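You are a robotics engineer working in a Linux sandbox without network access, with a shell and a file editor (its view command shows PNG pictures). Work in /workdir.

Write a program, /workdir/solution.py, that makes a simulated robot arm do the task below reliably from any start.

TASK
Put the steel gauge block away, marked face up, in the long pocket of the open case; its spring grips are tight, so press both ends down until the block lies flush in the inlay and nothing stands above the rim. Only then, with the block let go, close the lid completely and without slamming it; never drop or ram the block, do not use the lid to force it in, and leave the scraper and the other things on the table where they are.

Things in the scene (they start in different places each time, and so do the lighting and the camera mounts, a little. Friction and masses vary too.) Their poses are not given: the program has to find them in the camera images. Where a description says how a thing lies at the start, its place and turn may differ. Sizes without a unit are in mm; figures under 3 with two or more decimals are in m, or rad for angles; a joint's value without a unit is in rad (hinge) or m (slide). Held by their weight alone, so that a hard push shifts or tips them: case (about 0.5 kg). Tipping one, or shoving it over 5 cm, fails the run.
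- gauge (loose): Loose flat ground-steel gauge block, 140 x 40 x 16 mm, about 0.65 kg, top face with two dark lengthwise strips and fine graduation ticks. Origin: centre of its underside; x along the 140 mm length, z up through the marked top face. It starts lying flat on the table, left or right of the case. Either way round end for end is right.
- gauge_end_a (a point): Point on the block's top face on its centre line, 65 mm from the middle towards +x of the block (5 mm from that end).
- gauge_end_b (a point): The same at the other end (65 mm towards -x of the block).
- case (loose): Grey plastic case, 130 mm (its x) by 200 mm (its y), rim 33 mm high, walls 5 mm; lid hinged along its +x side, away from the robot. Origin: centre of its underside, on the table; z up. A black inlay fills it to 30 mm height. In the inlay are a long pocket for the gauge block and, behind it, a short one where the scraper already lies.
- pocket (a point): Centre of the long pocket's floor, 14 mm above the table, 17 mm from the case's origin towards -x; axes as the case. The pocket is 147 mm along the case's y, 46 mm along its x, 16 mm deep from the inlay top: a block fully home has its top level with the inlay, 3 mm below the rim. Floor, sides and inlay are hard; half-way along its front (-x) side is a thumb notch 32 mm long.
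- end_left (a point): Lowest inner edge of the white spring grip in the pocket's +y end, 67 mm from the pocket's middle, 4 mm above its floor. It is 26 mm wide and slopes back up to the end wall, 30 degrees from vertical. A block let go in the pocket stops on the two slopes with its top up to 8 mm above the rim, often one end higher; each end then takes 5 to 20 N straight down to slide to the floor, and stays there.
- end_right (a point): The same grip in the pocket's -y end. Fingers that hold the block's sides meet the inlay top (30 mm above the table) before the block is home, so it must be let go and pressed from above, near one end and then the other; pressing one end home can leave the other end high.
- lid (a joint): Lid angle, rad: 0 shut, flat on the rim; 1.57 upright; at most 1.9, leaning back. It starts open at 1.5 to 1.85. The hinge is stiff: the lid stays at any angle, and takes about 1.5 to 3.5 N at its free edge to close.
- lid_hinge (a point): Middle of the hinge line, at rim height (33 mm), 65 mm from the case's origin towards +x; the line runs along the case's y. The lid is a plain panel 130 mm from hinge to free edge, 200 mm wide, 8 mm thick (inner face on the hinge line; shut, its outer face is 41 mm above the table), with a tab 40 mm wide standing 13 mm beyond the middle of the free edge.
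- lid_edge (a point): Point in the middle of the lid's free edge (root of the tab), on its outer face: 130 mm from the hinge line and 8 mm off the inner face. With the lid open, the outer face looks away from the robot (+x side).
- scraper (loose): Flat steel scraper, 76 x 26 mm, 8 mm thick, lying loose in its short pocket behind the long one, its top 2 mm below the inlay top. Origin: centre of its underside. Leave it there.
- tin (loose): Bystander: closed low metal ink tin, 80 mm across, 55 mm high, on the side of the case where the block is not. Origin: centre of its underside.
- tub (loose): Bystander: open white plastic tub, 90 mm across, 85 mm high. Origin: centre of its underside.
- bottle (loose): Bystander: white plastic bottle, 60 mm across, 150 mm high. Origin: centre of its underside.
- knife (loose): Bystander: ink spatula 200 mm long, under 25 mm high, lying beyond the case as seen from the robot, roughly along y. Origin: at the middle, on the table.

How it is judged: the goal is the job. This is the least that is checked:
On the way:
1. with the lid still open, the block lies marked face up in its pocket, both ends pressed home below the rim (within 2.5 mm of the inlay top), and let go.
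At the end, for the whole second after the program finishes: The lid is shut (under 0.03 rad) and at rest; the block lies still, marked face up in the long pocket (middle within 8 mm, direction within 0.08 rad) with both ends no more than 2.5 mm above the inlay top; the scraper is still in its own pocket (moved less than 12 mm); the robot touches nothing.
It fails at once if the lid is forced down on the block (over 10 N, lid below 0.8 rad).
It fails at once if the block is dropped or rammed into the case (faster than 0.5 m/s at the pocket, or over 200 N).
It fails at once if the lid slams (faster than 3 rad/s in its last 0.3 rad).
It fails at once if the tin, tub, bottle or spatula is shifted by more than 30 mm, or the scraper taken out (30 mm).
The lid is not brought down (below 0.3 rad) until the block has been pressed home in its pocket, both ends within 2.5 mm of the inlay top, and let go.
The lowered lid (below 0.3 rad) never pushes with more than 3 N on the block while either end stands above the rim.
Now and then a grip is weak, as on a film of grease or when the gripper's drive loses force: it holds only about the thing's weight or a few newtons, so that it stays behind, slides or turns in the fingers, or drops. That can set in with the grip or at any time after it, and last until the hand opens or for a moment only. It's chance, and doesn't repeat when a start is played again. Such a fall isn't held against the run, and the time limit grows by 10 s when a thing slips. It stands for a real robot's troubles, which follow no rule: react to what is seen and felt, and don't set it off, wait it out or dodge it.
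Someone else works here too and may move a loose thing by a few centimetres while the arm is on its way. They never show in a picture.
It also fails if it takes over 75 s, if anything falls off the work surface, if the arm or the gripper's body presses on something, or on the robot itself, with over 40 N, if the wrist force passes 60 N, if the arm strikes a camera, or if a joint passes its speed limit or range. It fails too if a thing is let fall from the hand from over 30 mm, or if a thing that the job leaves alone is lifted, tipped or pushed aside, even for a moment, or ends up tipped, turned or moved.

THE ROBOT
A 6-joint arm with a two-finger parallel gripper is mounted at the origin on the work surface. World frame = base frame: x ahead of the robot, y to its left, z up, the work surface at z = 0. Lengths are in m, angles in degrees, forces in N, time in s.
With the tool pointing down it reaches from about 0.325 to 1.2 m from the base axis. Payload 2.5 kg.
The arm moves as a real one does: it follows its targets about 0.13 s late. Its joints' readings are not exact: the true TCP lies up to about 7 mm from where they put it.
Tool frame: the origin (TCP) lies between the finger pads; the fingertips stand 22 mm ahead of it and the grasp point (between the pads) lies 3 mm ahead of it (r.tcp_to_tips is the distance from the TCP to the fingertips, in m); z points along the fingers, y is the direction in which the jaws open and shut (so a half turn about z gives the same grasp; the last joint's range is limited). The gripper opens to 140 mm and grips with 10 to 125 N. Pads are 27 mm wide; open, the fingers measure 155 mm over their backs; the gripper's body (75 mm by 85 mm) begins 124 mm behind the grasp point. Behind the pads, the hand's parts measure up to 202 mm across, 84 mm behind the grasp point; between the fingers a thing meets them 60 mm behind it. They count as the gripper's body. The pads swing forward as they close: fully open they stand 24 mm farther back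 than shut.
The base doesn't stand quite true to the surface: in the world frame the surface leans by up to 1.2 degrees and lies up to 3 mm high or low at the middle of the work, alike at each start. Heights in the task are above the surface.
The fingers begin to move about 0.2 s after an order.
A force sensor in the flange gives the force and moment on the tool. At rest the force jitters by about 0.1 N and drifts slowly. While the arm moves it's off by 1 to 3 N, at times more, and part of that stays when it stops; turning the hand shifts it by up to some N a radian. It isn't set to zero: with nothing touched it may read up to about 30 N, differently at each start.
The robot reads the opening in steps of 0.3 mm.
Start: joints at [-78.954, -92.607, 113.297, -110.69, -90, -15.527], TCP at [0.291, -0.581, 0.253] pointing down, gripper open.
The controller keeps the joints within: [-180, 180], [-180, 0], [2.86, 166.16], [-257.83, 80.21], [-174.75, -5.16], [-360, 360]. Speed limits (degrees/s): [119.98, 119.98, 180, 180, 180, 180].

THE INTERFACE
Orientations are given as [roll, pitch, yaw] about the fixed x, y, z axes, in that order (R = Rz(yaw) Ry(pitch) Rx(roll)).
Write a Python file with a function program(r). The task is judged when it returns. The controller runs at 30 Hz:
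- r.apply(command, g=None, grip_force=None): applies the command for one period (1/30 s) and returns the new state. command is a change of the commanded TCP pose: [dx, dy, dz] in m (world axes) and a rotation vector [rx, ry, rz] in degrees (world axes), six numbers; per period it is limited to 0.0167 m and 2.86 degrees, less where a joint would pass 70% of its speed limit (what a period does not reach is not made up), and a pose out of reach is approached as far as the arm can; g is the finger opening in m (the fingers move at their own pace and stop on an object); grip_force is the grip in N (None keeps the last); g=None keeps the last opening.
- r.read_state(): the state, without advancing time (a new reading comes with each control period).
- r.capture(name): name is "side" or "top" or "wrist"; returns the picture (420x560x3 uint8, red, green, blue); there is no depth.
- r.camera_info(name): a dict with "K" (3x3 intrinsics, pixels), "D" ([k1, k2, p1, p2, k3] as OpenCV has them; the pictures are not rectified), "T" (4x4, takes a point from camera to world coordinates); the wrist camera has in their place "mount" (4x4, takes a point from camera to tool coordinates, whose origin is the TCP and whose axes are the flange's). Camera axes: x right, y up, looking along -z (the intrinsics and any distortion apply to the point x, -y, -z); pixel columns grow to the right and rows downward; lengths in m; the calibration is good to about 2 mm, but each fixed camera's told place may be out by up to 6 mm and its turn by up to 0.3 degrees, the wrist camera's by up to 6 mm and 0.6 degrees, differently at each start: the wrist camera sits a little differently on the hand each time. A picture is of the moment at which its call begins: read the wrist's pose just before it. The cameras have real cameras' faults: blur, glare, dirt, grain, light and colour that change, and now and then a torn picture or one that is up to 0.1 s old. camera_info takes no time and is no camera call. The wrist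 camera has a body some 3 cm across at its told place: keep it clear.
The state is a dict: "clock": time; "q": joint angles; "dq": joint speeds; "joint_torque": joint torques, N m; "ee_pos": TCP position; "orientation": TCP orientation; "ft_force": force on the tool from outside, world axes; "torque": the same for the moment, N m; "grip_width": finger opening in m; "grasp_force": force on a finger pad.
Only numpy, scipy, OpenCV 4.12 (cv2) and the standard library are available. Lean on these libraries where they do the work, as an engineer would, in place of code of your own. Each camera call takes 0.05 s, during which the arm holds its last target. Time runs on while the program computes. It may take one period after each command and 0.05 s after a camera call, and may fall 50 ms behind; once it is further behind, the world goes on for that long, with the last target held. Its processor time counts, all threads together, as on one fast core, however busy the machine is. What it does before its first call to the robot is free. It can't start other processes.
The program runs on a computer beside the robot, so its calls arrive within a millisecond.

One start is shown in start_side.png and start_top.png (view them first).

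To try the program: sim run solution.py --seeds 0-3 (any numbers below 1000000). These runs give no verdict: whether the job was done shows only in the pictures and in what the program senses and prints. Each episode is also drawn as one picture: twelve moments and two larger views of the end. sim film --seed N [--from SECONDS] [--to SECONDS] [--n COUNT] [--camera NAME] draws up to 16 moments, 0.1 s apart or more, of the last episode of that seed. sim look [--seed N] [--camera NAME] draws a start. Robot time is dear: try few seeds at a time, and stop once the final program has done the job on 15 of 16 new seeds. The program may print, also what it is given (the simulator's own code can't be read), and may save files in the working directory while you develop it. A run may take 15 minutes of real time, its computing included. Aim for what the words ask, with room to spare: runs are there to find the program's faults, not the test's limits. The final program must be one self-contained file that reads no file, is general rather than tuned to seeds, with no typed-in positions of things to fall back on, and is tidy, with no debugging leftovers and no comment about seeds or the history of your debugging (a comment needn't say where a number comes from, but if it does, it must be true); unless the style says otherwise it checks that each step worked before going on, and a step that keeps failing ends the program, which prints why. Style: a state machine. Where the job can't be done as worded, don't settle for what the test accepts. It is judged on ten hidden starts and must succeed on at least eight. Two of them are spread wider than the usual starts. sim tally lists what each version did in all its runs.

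View /workdir/start_side.png

View /workdir/start_top.png

```bash
cd /workdir; ls -la; sim --help; sim run --help; sim look --help; sim film --help; nproc; python3 -c "import cv2,scipy,numpy;print(cv2.__version__,scipy.__version__,numpy.__version__)"
```

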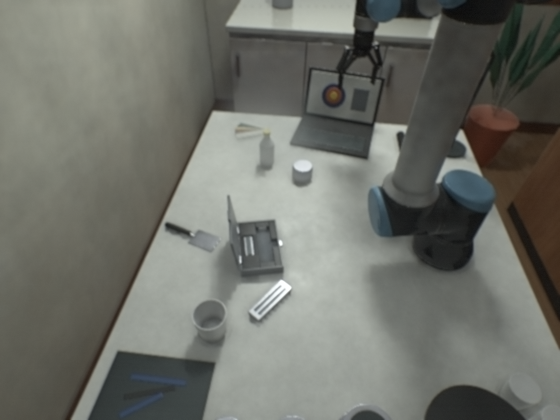

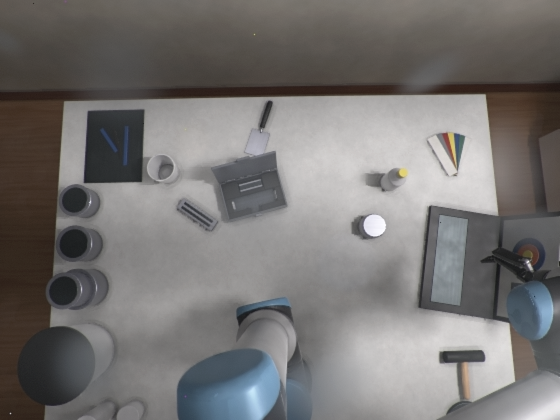

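```text
total 484
drwxr-xr-x  3 agent agent   4096 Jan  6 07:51 .
drwxr-xr-x 23 root  root    4096 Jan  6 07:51 ..
drwxr-xr-x  2 agent agent   4096 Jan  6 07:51 pics
-rw-r--r--  1 agent agent 225563 Jan  1  1970 start_side.png
-rw-r--r--  1 agent agent 253860 Jan  1  1970 start_top.png
usage: sim [-h] {run,look,film,tally} ...

positional arguments:
  {run,look,film,tally}

options:
  -h, --help            show this help message and exit
usage: sim run [-h] [--seeds SEEDS] [--film] program

positional arguments:
  program

options:
  -h, --help     show this help message and exit
  --seeds SEEDS
  --film
usage: sim look [-h] [--seed SEED] [--camera CAMERA]

options:
  -h, --help       show this help message and exit
  --seed SEED
  --camera CAMERA
usage: sim film [-h] [--seed SEED] [--from START] [--to STOP] [--n N]
                [--camera CAMERA]

options:
  -h, --help       show this help message and exit
  --seed SEED
  --from START
  --to STOP
  --n N
  --camera CAMERA
4
4.12.0 1.16.1 2.3.5
```

```bash
cd /workdir; mkdir -p dev data; cat > dev/p0.py <<'E'
import numpy as np, cv2, pickle, time, os
def program(r):
    s=r.read_state(); print(s); print([a for a in dir(r) if not a.startswith('_')], r.tcp_to_tips)
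    d={}
    for n in ['side','top','wrist']:
        d[n]=(r.capture(n), r.camera_info(n)); print(n,d[n][1])
    pickle.dump(d,open('/workdir/data/s_%d.pkl'%int(time.time()*1000),'wb'))
E
sim run dev/p0.py --seeds 0-1; ls data pics; sim look --seed 2 --camera top
```

```text
seed 0: ran (1.45 s)
  peaks (forces smoothed over 0.04 s; joint_speed as a share of its limit): {'wrist_N': 0.04, 'joint_speed': 0.0}
  printed:
    {'clock': 0.0, 'q': array([ -78.95369034,  -92.60721582,  113.29688145, -110.68968778,
            -90.00018068,  -15.5274444 ]), 'dq': array([ 0.00295422, -0.01760946, -0.03770121, -0.02254829, -0.07461963,
            0.00034391]), 'joint_torque': array([ 5.09522434e-01, -4.04217752e+01, -4.45637055e+01, -4.25324483e+00,
            2.90453303e-02,  4.99355231e-03]), 'ee_pos': array([ 0.2907739 , -0.58134832,  0.25321171]), 'orientation': array([ 1.79999820e+02,  2.70283779e-05, -6.34262459e+01]), 'ft_force': array([ 2.77057388,  4.5577543 , -7.58529226]), 'torque': array([ 0.13911256, -0.02342604,  0.03765161]), 'grasp_force': 0.0, 'grip_width': 0.13987999999999998}
    ['IKError', 'apply', 'camera_info', 'capture', 'read_state', 'tcp_to_tips'] 0.022
    side {'K': array([[370.055,   0.   , 279.5  ],
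           [  0.   , 370.055, 209.5  ],
           [  0.   ,   0.   ,   1.   ]]), 'D': array([-0.05,  0.06,  0.  ,  0.  ,  0.  ]), 'T': array([[-0.99349319,  0.09572787, -0.06170462,  0.47444989],
           [-0.11062936, -0.68238901,  0.72256929,  0.83108061],
           [ 0.02706347,  0.72469401,  0.68853915,  0.89968264],
           [ 0.        ,  0.        ,  0.        ,  1.        ]])}
    top {'K': array([[380.6775 ,   0.     , 277.79375],
           [  0.     , 380.1525 , 209.64   ],
           [  0.     ,   0.     ,   1.     ]]), 'D': array([-0.05533,  0.06123, -0.00026,  0.00124, -0.02078]), 'T': array([[-0.00727493,  0.98912007, -0.14693049,  0.37648362],
           [-0.99996208, -0.00649247,  0.00580427,  0.01033905],
           [ 0.00478718,  0.14696715,  0.98912979,  1.24466991],
           [ 0.        ,  0.        ,  0.        ,  1.        ]])}
    wrist {'K': array([[426.69666667,   0.        , 283.44333333],
           [  0.        , 426.69666667, 207.44666667],
           [  0.        ,   0.        ,   1.        ]]), 'D': array([0., 0., 0., 0., 0.]), 'mount': array([[-7.66613041e-05,  9.77425491e-01,  2.11280392e-01,
             7.07834162e-02],
           [ 9.99999995e-01,  6.26490008e-05,  7.30146950e-05,
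            -1.58237718e-02],
           [ 5.81299187e-05,  2.11280397e-01, -9.77425491e-01,
            -2.00732064e-01],
           [ 0.00000000e+00,  0.00000000e+00,  0.00000000e+00,
             1.00000000e+00]])}
seed 1: ran (1.45 s)
  peaks (forces smoothed over 0.04 s; joint_speed as a share of its limit): {'wrist_N': 0.04, 'joint_speed': 0.0}
  printed:
    {'clock': 0.0, 'q': array([ -78.9535575 ,  -92.60709408,  113.29669619, -110.68982001,
            -90.00014316,  -15.52709302]), 'dq': array([-2.21217634e-02,  6.73653809e-05, -3.23529347e-02, -8.96558449e-03,
           -4.84098538e-03,  3.19840449e-02]), 'joint_torque': array([ 5.12218098e-01, -4.04380759e+01, -4.45575531e+01, -4.25139876e+00,
            4.27818336e-02,  1.15971916e-02]), 'ee_pos': array([ 0.29077598, -0.58135024,  0.25321277]), 'orientation': array([ 1.79999804e+02, -1.71623051e-04, -6.34264645e+01]), 'ft_force': array([ 0.46674242, -4.89210653, -1.97073059]), 'torque': array([ 0.01513848,  0.00928352, -0.00399212]), 'grasp_force': 0.0, 'grip_width': 0.13987999999999998}
    ['IKError', 'apply', 'camera_info', 'capture', 'read_state', 'tcp_to_tips'] 0.022
    side {'K': array([[370.055,   0.   , 279.5  ],
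           [  0.   , 370.055, 209.5  ],
           [  0.   ,   0.   ,   1.   ]]), 'D': array([-0.05,  0.06,  0.  ,  0.  ,  0.  ]), 'T': array([[-0.99702297,  0.05059426, -0.05818432,  0.47418251],
           [-0.07700586, -0.69164871,  0.71811709,  0.84545124],
           [-0.00391051,  0.72045977,  0.69348571,  0.91406345],
           [ 0.        ,  0.        ,  0.        ,  1.        ]])}
    top {'K': array([[380.6775 ,   0.     , 277.79375],
           [  0.     , 380.1525 , 209.64   ],
           [  0.     ,   0.     ,   1.     ]]), 'D': array([-0.05533,  0.06123, -0.00026,  0.00124, -0.02078]), 'T': array([[-1.99433684e-02,  9.87630738e-01, -1.55524235e-01,
             3.59221231e-01],
           [-9.99800617e-01, -1.98552231e-02,  2.12033442e-03,
             2.09728686e-02],
           [-9.93860933e-04,  1.55535512e-01,  9.87829801e-01,
             1.26589889e+00],
           [ 0.00000000e+00,  0.00000000e+00,  0.00000000e+00,
             1.00000000e+00]])}
    wrist {'K': array([[426.69666667,   0.        , 283.44333333],
           [  0.        , 426.69666667, 207.44666667],
           [  0.        ,   0.        ,   1.        ]]), 'D': array([0., 0., 0., 0., 0.]), 'mount': array([[-7.66613041e-05,  9.77425491e-01,  2.11280392e-01,
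             7.07842217e-02],
           [ 9.99999995e-01,  6.26490008e-05,  7.30146950e-05,
            -1.58306826e-02],
           [ 5.81299187e-05,  2.11280397e-01, -9.77425491e-01,
            -2.00729609e-01],
           [ 0.00000000e+00,  0.00000000e+00,  0.00000000e+00,
             1.00000000e+00]])}
2 run
data:
s_1799221989774.pkl
s_1799221989786.pkl

pics:
picture: /workdir/pics/look_1.png
```

```bash
cd /workdir; for s in 3 4 5 6 7 8 9 10 11 12 13; do sim look --seed $s --camera top; done; ls pics; python3 -c "
import cv2,numpy as np
ims=[cv2.imread(f'pics/look_{i}.png') for i in range(1,13)]
print(ims[0].shape)
ims=[cv2.resize(i[70:330,100:460],None,fx=1.5,fy=1.5,interpolation=cv2.INTER_CUBIC) for i in ims]
cv2.imwrite('dev/m.png',np.vstack([np.hstack(ims[i*3:i*3+3]) for i in range(4)]))"
```

View /workdir/dev/m.png

```text
picture: /workdir/pics/look_2.png
picture: /workdir/pics/look_3.png
picture: /workdir/pics/look_4.png
picture: /workdir/pics/look_5.png
picture: /workdir/pics/look_6.png
picture: /workdir/pics/look_7.png
picture: /workdir/pics/look_8.png
picture: /workdir/pics/look_9.png
picture: /workdir/pics/look_10.png
picture: /workdir/pics/look_11.png
picture: /workdir/pics/look_12.png
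look_1.png
look_10.png
look_11.png
look_12.png
look_2.png
look_3.png
look_4.png
look_5.png
look_6.png
look_7.png
look_8.png
look_9.png
(420, 560, 3)
```

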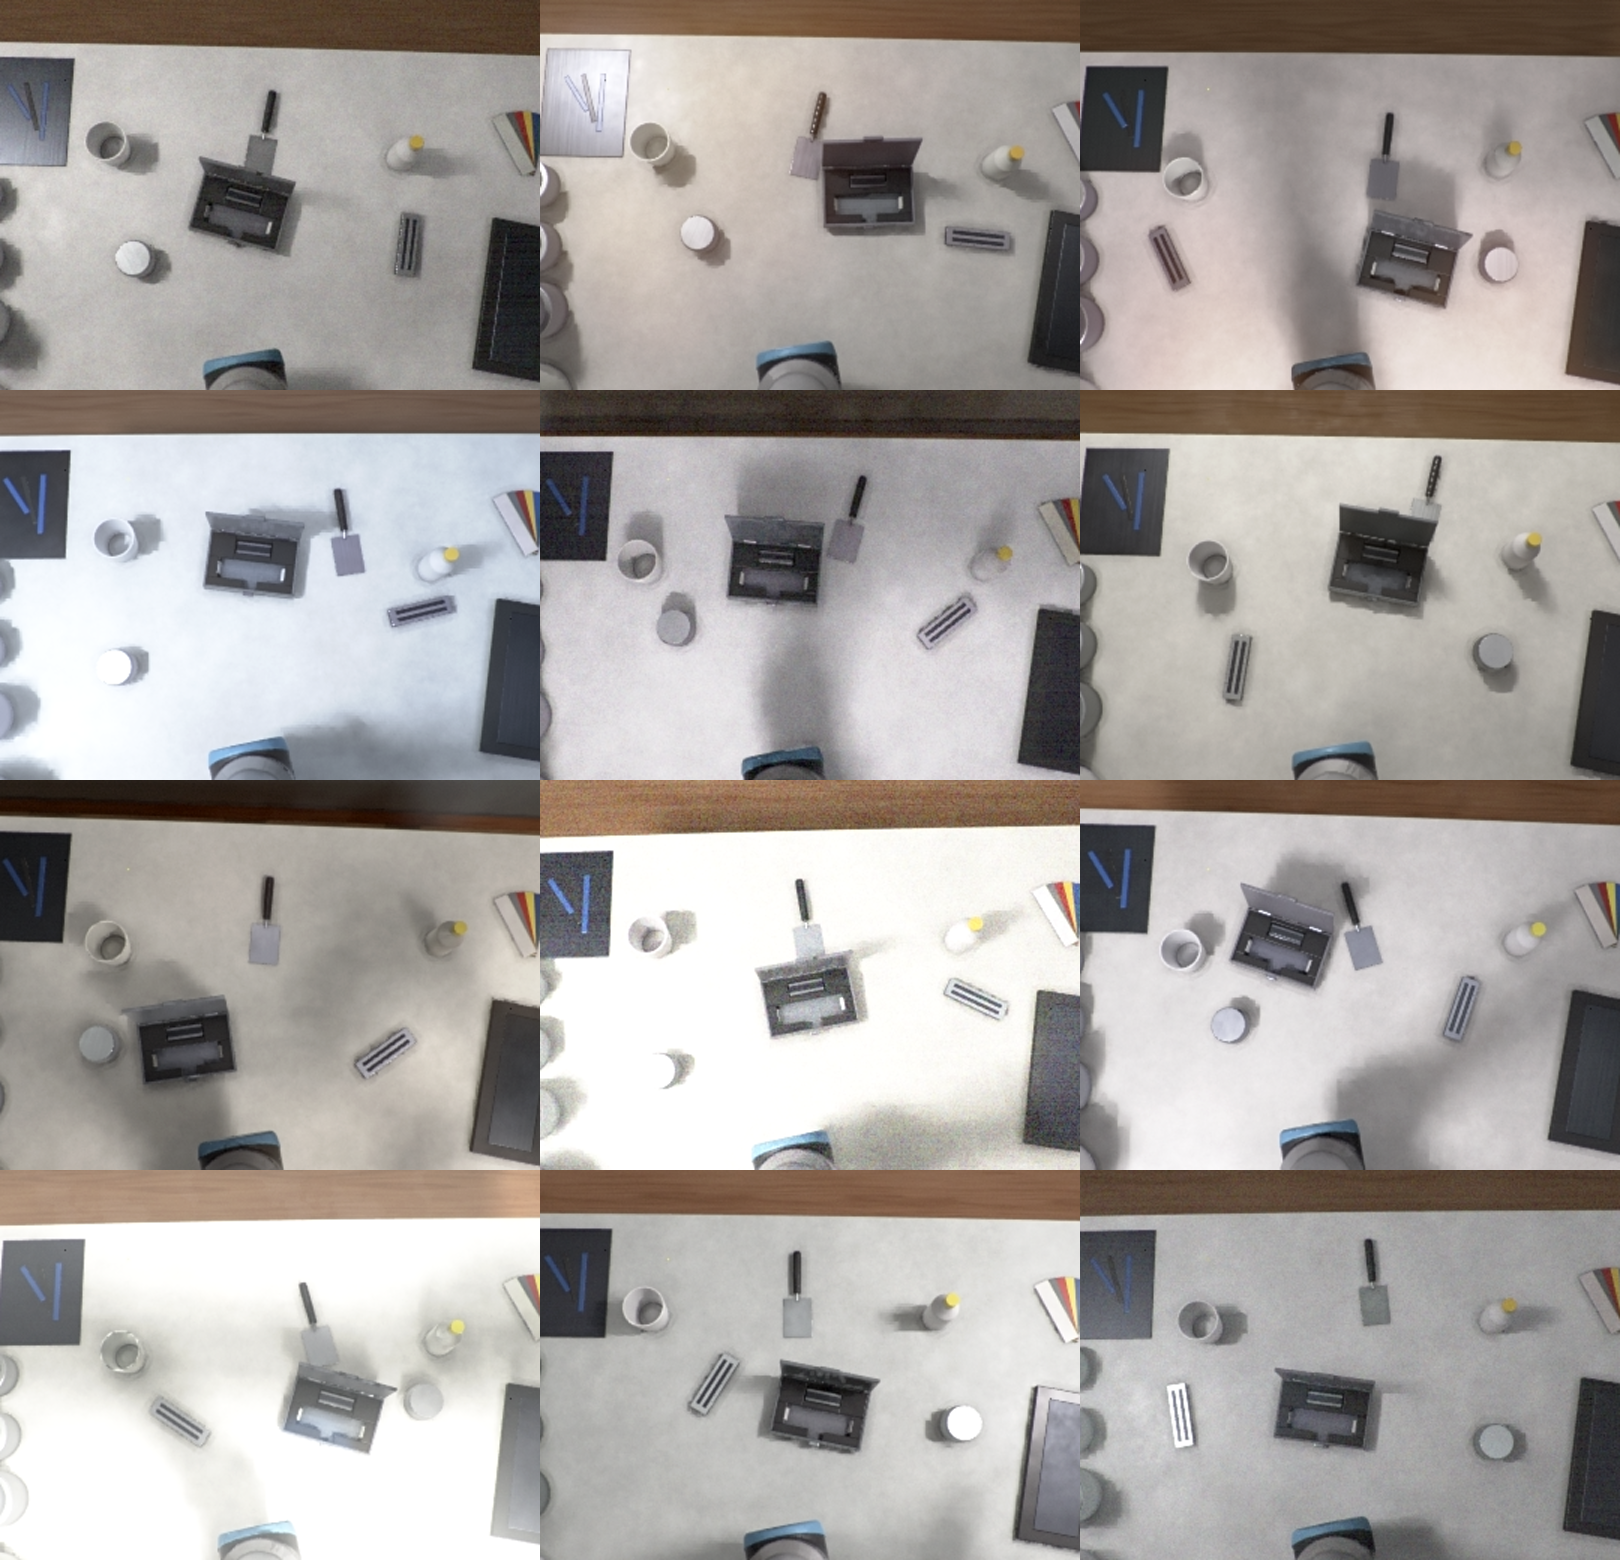

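```bash
cd /workdir; cat > dev/p1.py <<'E'
import numpy as np, cv2, pickle, time
from scipy.spatial.transform import Rotation as Rot
def program(r):
    s=r.read_state()
    st=dict(p=s['ee_pos'].copy(),R=Rot.from_euler('xyz',s['orientation'],degrees=True))
    log=[];trace=[]
    def step(c,g=None,f=None):
        s=r.apply(c,g,f); trace.append((st['p'].copy(),s)); return s
    def move(p,yaw,g=None,v=0.3):
        p=np.array(p);R=Rot.from_euler('xyz',[180,0,yaw],degrees=True)
        d=p-st['p'];w=(R*st['R'].inv()).as_rotvec(degrees=True)
        n=int(max(np.linalg.norm(d)/v*1.57,np.linalg.norm(w)/70*1.57,0.4)*30)
        u=np.diff(0.5-0.5*np.cos(np.linspace(0,np.pi,n+1)))
        for k in u:
            st['p']=st['p']+d*k; step(np.r_[d*k,w*k],g)
        st['R']=R
        for i in range(12): s=step(np.zeros(6))
        print(np.round(s['ee_pos']-p,5),np.round(s['ft_force'],1),s['clock'])
    def snap(n='wrist'):
        s=r.read_state(); log.append((n,s,r.capture(n),r.camera_info(n)))
    def px(u,v,z):
        c=r.camera_info('top');x=cv2.undistortPoints(np.array([[[u,v]]],float),c['K'],c['D'])[0,0]
        d=c['T'][:3,:3]@[x[0],-x[1],-1];o=c['T'][:3,3];return o+d*(z-o[2])/d[2]
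    snap('top');snap('side')
    C=px(262,211,.03);B=px(372,233,.016);print(C,B)
    move([B[0],B[1],.2],-6,g=.07);snap()
    move([B[0],B[1],.1],-6);snap()
    move([B[0],B[1],.065],-6);snap()
    move([B[0],B[1],.1],-96);snap()
    move([B[0],B[1],.24],-96,g=0.0)
    move([C[0]-.02,C[1],.24],-103);snap()
    move([C[0]-.02,C[1],.14],-103);snap();snap('top');snap('side')
    move([C[0]-.03,C[1],.09],-103);snap()
    move([C[0]-.06,C[1],.14],-193);snap()
    move([C[0]-.15,C[1],.04],-103);snap()
    f0=r.read_state()['ft_force']
    for i in range(200):
        st['p']=st['p']+[0,0,-.0002];s=step([0,0,-.0002,0,0,0])
        f=s['ft_force']-f0
        if f[2]>1:print(round(st['p'][2],5),np.round(s['ee_pos'][2],5),np.round(f,1),s['grip_width'])
        if f[2]>15:break
    for i in range(15):
        s=step(np.zeros(6));print(round(st['p'][2],5),np.round(s['ee_pos'][2],5),np.round(s['ft_force']-f0,1))
    pickle.dump((log,trace),open('/workdir/data/p1.pkl','wb'))
E
sim run dev/p1.py --seeds 2; python3 -c "
import cv2,numpy as np,pickle
log,tr=pickle.load(open('data/p1.pkl','rb'))
ims=[l[2][...,::-1] for l in log if l[0]=='wrist']+[l[2][...,::-1] for l in log if l[0]=='side'][1:]
cv2.imwrite('dev/m.png',np.vstack([np.hstack(ims[i*3:i*3+3]) for i in range(3)]))"
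```

View /workdir/dev/m.png

```text
seed 2: ran (21.52 s, 0.07 s of it while the program computed)
  peaks (forces smoothed over 0.04 s; joint_speed as a share of its limit): {'wrist_N': 55.68, 'joint_speed': 0.4}; upsets: ['gauge was moved 19 mm at 1.5 s']
  printed:
    [0.55480939 0.05543851 0.03      ] [ 0.48954814 -0.31267144  0.016     ]
    [-0. -0.  0.] [-0.3 -0.7 -6.6] 2.2667
    [-2.e-05  1.e-05 -1.e-05] [-0.2 -0.8 -6.4] 3.2167
    [-1.e-05  1.e-05 -0.e+00] [ 0.  -0.2 -5.8] 4.0667
    [-0. -0.  0.] [-0.5 -3.  -7.2] 6.5167
    [ 1.e-05 -1.e-05  1.e-05] [-1.1 -2.3 -7. ] 7.6667
    [-0. -0.  0.] [-1.2 -2.6 -6.9] 10.0
    [-2.e-05  0.e+00 -0.e+00] [-0.7 -3.1 -6.6] 10.95
    [-1.e-05  0.e+00 -0.e+00] [-0.4 -3.  -6. ] 11.9
    [-0. -0.  0.] [-2.9 -1.4 -7.1] 14.35
    [-0. -0.  0.] [-0.7 -2.5 -6.3] 16.8
    0.0232 0.02399 [-6.9  2.4 15.6] 0.0
    0.0232 0.02393 [-14.5   4.1  30.1]
    0.0232 0.02389 [-19.3   5.1  40.6]
    0.0232 0.02387 [-22.5   5.9  45.4]
    0.0232 0.02386 [-23.9   6.3  47.7]
    0.0232 0.02386 [-24.5   6.3  48.7]
    0.0232 0.02386 [-24.8   6.1  49. ]
    0.0232 0.02386 [-25.1   6.4  49.5]
    0.0232 0.02386 [-25.    6.3  49.4]
    0.0232 0.02386 [-24.8   6.2  49.3]
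    0.0232 0.02386 [-25.1   6.5  49.3]
    0.0232 0.02386 [-25.2   6.5  49.1]
    0.0232 0.02386 [-24.9   6.1  49.5]
    0.0232 0.02387 [-24.9   6.5  49.2]
    0.0232 0.02386 [-24.8   6.4  49.5]
    0.0232 0.02386 [-24.9   6.3  49. ]
seed 2 drawn, picture: /workdir/pics/film_3_2.png
1 run
```

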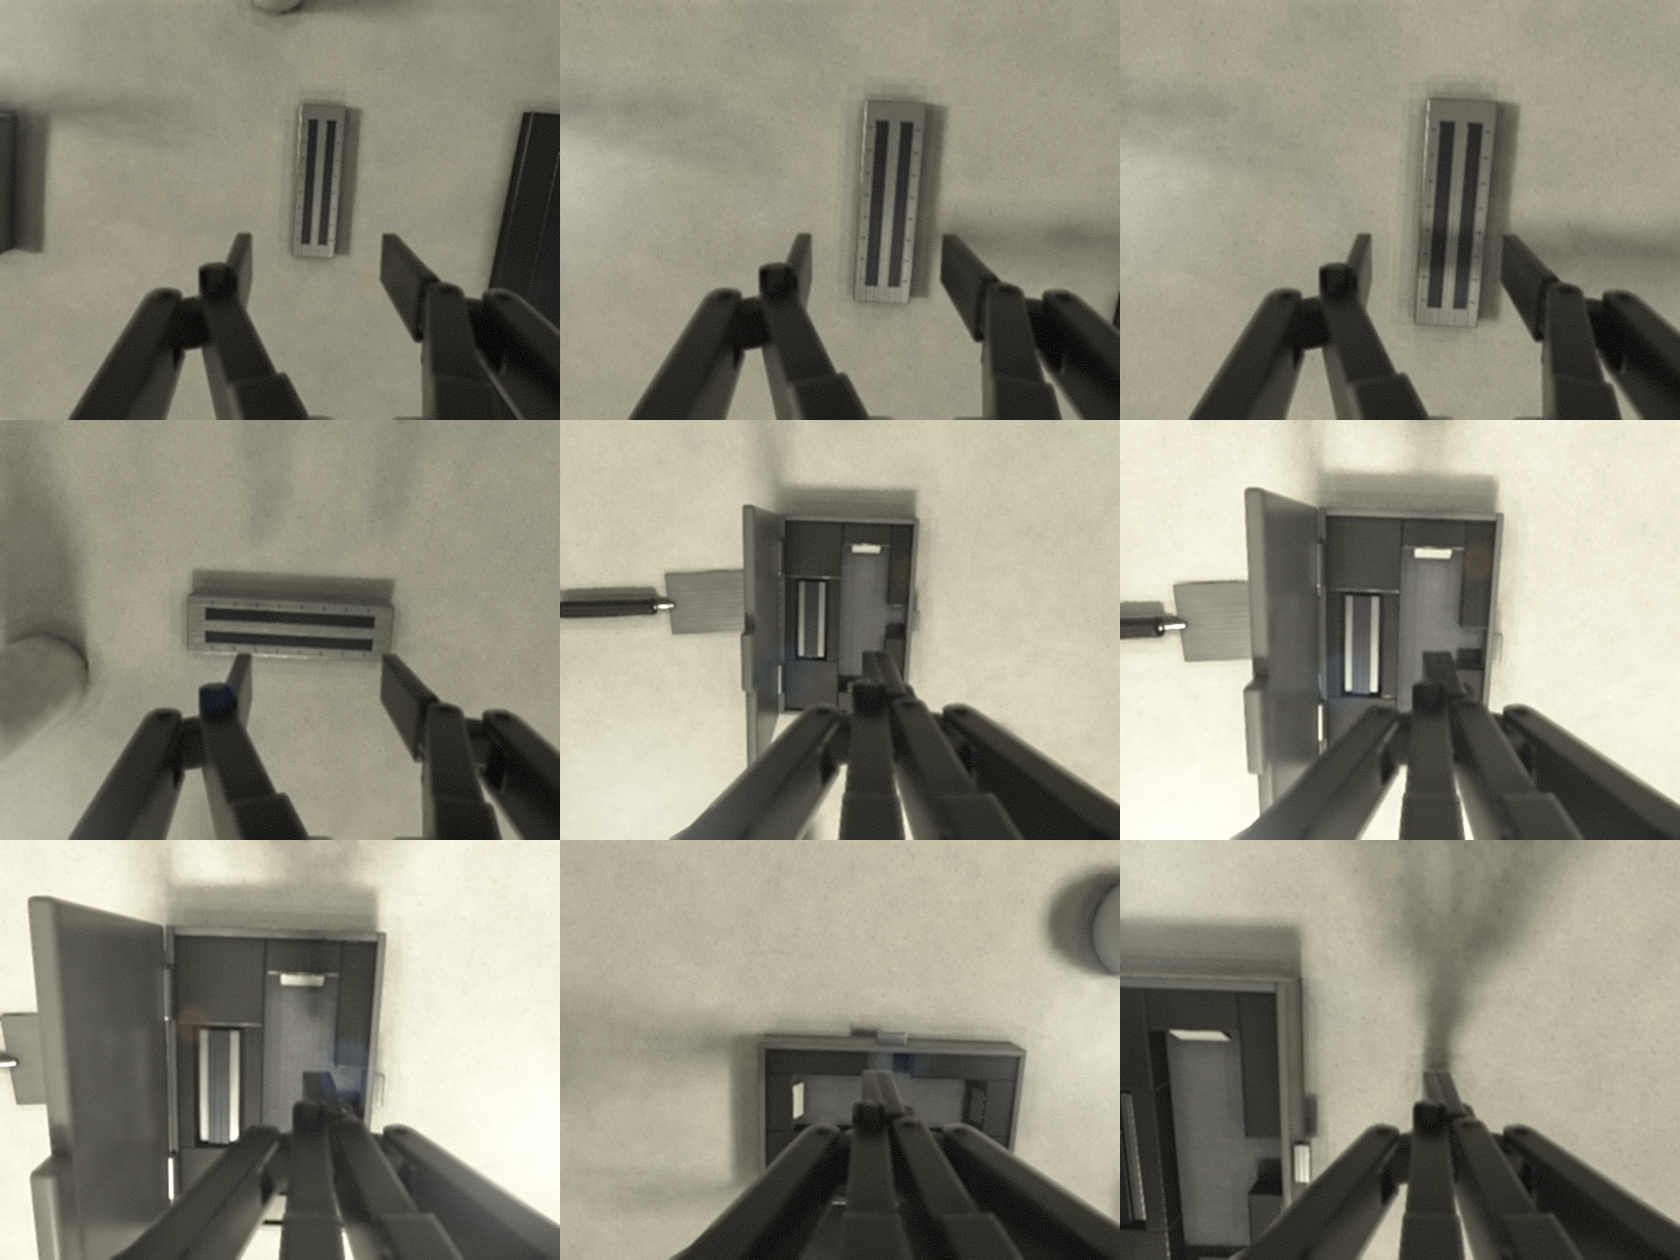

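```bash
cd /workdir; cat > dev/g.py <<'E'
import cv2,numpy as np,pickle
from scipy.spatial.transform import Rotation as Rot
log,tr=pickle.load(open('data/p1.pkl','rb'))
def camT(l):
    n,s,im,c=l
    if 'T' in c: return c['T']
    T=np.eye(4);T[:3,:3]=Rot.from_euler('xyz',s['orientation'],degrees=True).as_matrix();T[:3,3]=s['ee_pos'];return T@c['mount']
def ortho(l,c0,yaw,z,hx,hy,res):
    T=np.linalg.inv(camT(l));K=l[3]['K']
    X,Y=np.meshgrid(np.arange(-hx,hx,res),np.arange(hy,-hy,-res))
    c,s=np.cos(np.radians(yaw)),np.sin(np.radians(yaw))
    P=np.stack([c0[0]+c*X-s*Y,c0[1]+s*X+c*Y,X*0+z],-1)@T[:3,:3].T+T[:3,3]
    u=K[0,0]*P[...,0]/-P[...,2]+K[0,2];v=K[1,1]*P[...,1]/P[...,2]+K[1,2]
    return cv2.remap(l[2],u.astype('f'),v.astype('f'),cv2.INTER_CUBIC)[...,::-1]
W=[l for l in log if l[0]=='wrist']
a=np.vstack([ortho(W[i],(.502,-.313),-8,.016,.1,.04,.00025) for i in (1,2,3)])
b=cv2.resize(W[6][2][60:340,130:410,::-1],(960,960),interpolation=cv2.INTER_CUBIC)
cv2.imwrite('dev/m.png',np.hstack([a,cv2.convertScaleAbs(b,alpha=1.6)]))
f=cv2.resize(W[3][2][210:360,170:470,::-1],None,fx=4,fy=4,interpolation=cv2.INTER_CUBIC)
t=np.hstack([l[2][...,::-1] for l in log if l[0]!='wrist'][2:])
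cv2.imwrite('dev/m2.png',np.vstack([cv2.convertScaleAbs(f,alpha=1.8),np.pad(t,((0,0),(0,80),(0,0)))]))
for p,s in tr[:70:3]: print(round(s['clock'],3),np.round(p[:2],4),np.round(s['ee_pos'][:2],4),round(s['grip_width'],4),np.round(s['ft_force'],1))
for p,s in tr[-30:-12]: print(round(s['clock'],3),np.round(p*1e3,3),np.round(s['ee_pos']*1e3,3),np.round(s['ft_force'],1))
E
python3 dev/g.py
```

View /workdir/dev/m.png

View /workdir/dev/m2.png

```text
0.133 [ 0.291  -0.5811] [ 0.2908 -0.5813] 0.1399 [-0.2 -1.5 -6.8]
0.233 [ 0.2936 -0.5776] [ 0.2912 -0.5809] 0.1399 [-0.5 -2.4 -6.8]
0.333 [ 0.2992 -0.5699] [ 0.2935 -0.5778] 0.134 [-0.6 -3.  -7.5]
0.433 [ 0.3077 -0.5584] [ 0.2986 -0.5708] 0.1092 [-0.7 -2.7 -7.8]
0.533 [ 0.3189 -0.5434] [ 0.3067 -0.56  ] 0.0845 [-0.2 -3.  -6.2]
0.633 [ 0.3322 -0.5253] [ 0.3173 -0.5457] 0.0699 [-0.9 -1.  -7.2]
0.733 [ 0.3474 -0.5048] [ 0.3303 -0.5282] 0.0699 [-0.6 -2.7 -7. ]
0.833 [ 0.364  -0.4824] [ 0.3452 -0.5082] 0.0699 [-1.1 -2.9 -5.9]
0.933 [ 0.3813 -0.4589] [ 0.3615 -0.4863] 0.0699 [-1.  -2.6 -6.9]
1.033 [ 0.399  -0.4351] [ 0.3787 -0.4631] 0.0699 [ 0.4 -1.8 -6. ]
1.133 [ 0.4164 -0.4116] [ 0.3962 -0.4394] 0.0699 [ 0.1 -2.4 -5.7]
1.233 [ 0.4329 -0.3892] [ 0.4136 -0.416 ] 0.0699 [-1.2 -1.1 -6.4]
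1.333 [ 0.4481 -0.3687] [ 0.4301 -0.3935] 0.0699 [ 0.5 -1.4 -8.2]
1.433 [ 0.4615 -0.3506] [ 0.4454 -0.3727] 0.0699 [ 0.6 -1.1 -7.8]
1.533 [ 0.4726 -0.3356] [ 0.459  -0.3543] 0.0699 [ 0.5  0.2 -8.2]
1.633 [ 0.4811 -0.3241] [ 0.4704 -0.3387] 0.0699 [-0.1 -0.9 -7.1]
1.733 [ 0.4868 -0.3164] [ 0.4793 -0.3266] 0.0699 [-0.3  0.6 -7.3]
1.833 [ 0.4894 -0.3129] [ 0.4854 -0.3183] 0.0699 [ 1.  -0.2 -7.6]
1.933 [ 0.4895 -0.3127] [ 0.4885 -0.3141] 0.0699 [-0.3  0.6 -6.8]
2.033 [ 0.4895 -0.3127] [ 0.4893 -0.3129] 0.0699 [ 0.2 -0.2 -6.8]
2.133 [ 0.4895 -0.3127] [ 0.4895 -0.3127] 0.0699 [-0.3 -0.5 -6.8]
2.233 [ 0.4895 -0.3127] [ 0.4895 -0.3127] 0.0699 [-0.2 -0.4 -6.9]
2.383 [ 0.4895 -0.3127] [ 0.4896 -0.3127] 0.0699 [-0.5 -0.5 -6.3]
2.483 [ 0.4895 -0.3127] [ 0.4899 -0.313 ] 0.0699 [-0.2 -0.1 -4.8]
19.183 [404.809  55.439  26.   ] [404.801  55.441  26.706] [-1.2 -1.8 -7.1]
19.217 [404.809  55.439  25.8  ] [404.803  55.438  26.509] [-1.1 -2.1 -6.8]
19.25 [404.809  55.439  25.6  ] [404.804  55.44   26.309] [-1.2 -2.  -6.4]
19.283 [404.809  55.439  25.4  ] [404.802  55.439  26.107] [-1.2 -1.9 -6.5]
19.317 [404.809  55.439  25.2  ] [404.802  55.439  25.908] [-0.6 -1.9 -6.2]
19.35 [404.809  55.439  25.   ] [404.802  55.441  25.708] [-0.8 -2.5 -6.5]
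19.383 [404.809  55.439  24.8  ] [404.802  55.44   25.507] [-0.4 -2.4 -7. ]
19.417 [404.809  55.439  24.6  ] [404.803  55.439  25.31 ] [-0.8 -2.5 -7. ]
19.45 [404.809  55.439  24.4  ] [404.807  55.438  25.111] [-0.4 -2.1 -6.8]
19.483 [404.809  55.439  24.2  ] [404.804  55.439  24.91 ] [-0.8 -2.  -7.1]
19.517 [404.809  55.439  24.   ] [404.802  55.438  24.708] [-0.6 -2.2 -6.8]
19.55 [404.809  55.439  23.8  ] [404.803  55.439  24.51 ] [-1.2 -2.3 -6.9]
19.583 [404.809  55.439  23.6  ] [404.802  55.439  24.31 ] [-1.6 -2.1 -6.7]
19.617 [404.809  55.439  23.4  ] [404.801  55.439  24.107] [-2.1 -2.3 -5.7]
19.65 [404.809  55.439  23.2  ] [404.895  55.408  23.993] [-7.5 -0.3  9.2]
19.683 [404.809  55.439  23.2  ] [404.976  55.379  23.925] [-15.1   1.4  23.8]
19.717 [404.809  55.439  23.2  ] [405.037  55.358  23.888] [-20.    2.4  34.2]
19.75 [404.809  55.439  23.2  ] [405.074  55.344  23.872] [-23.1   3.3  39. ]
```

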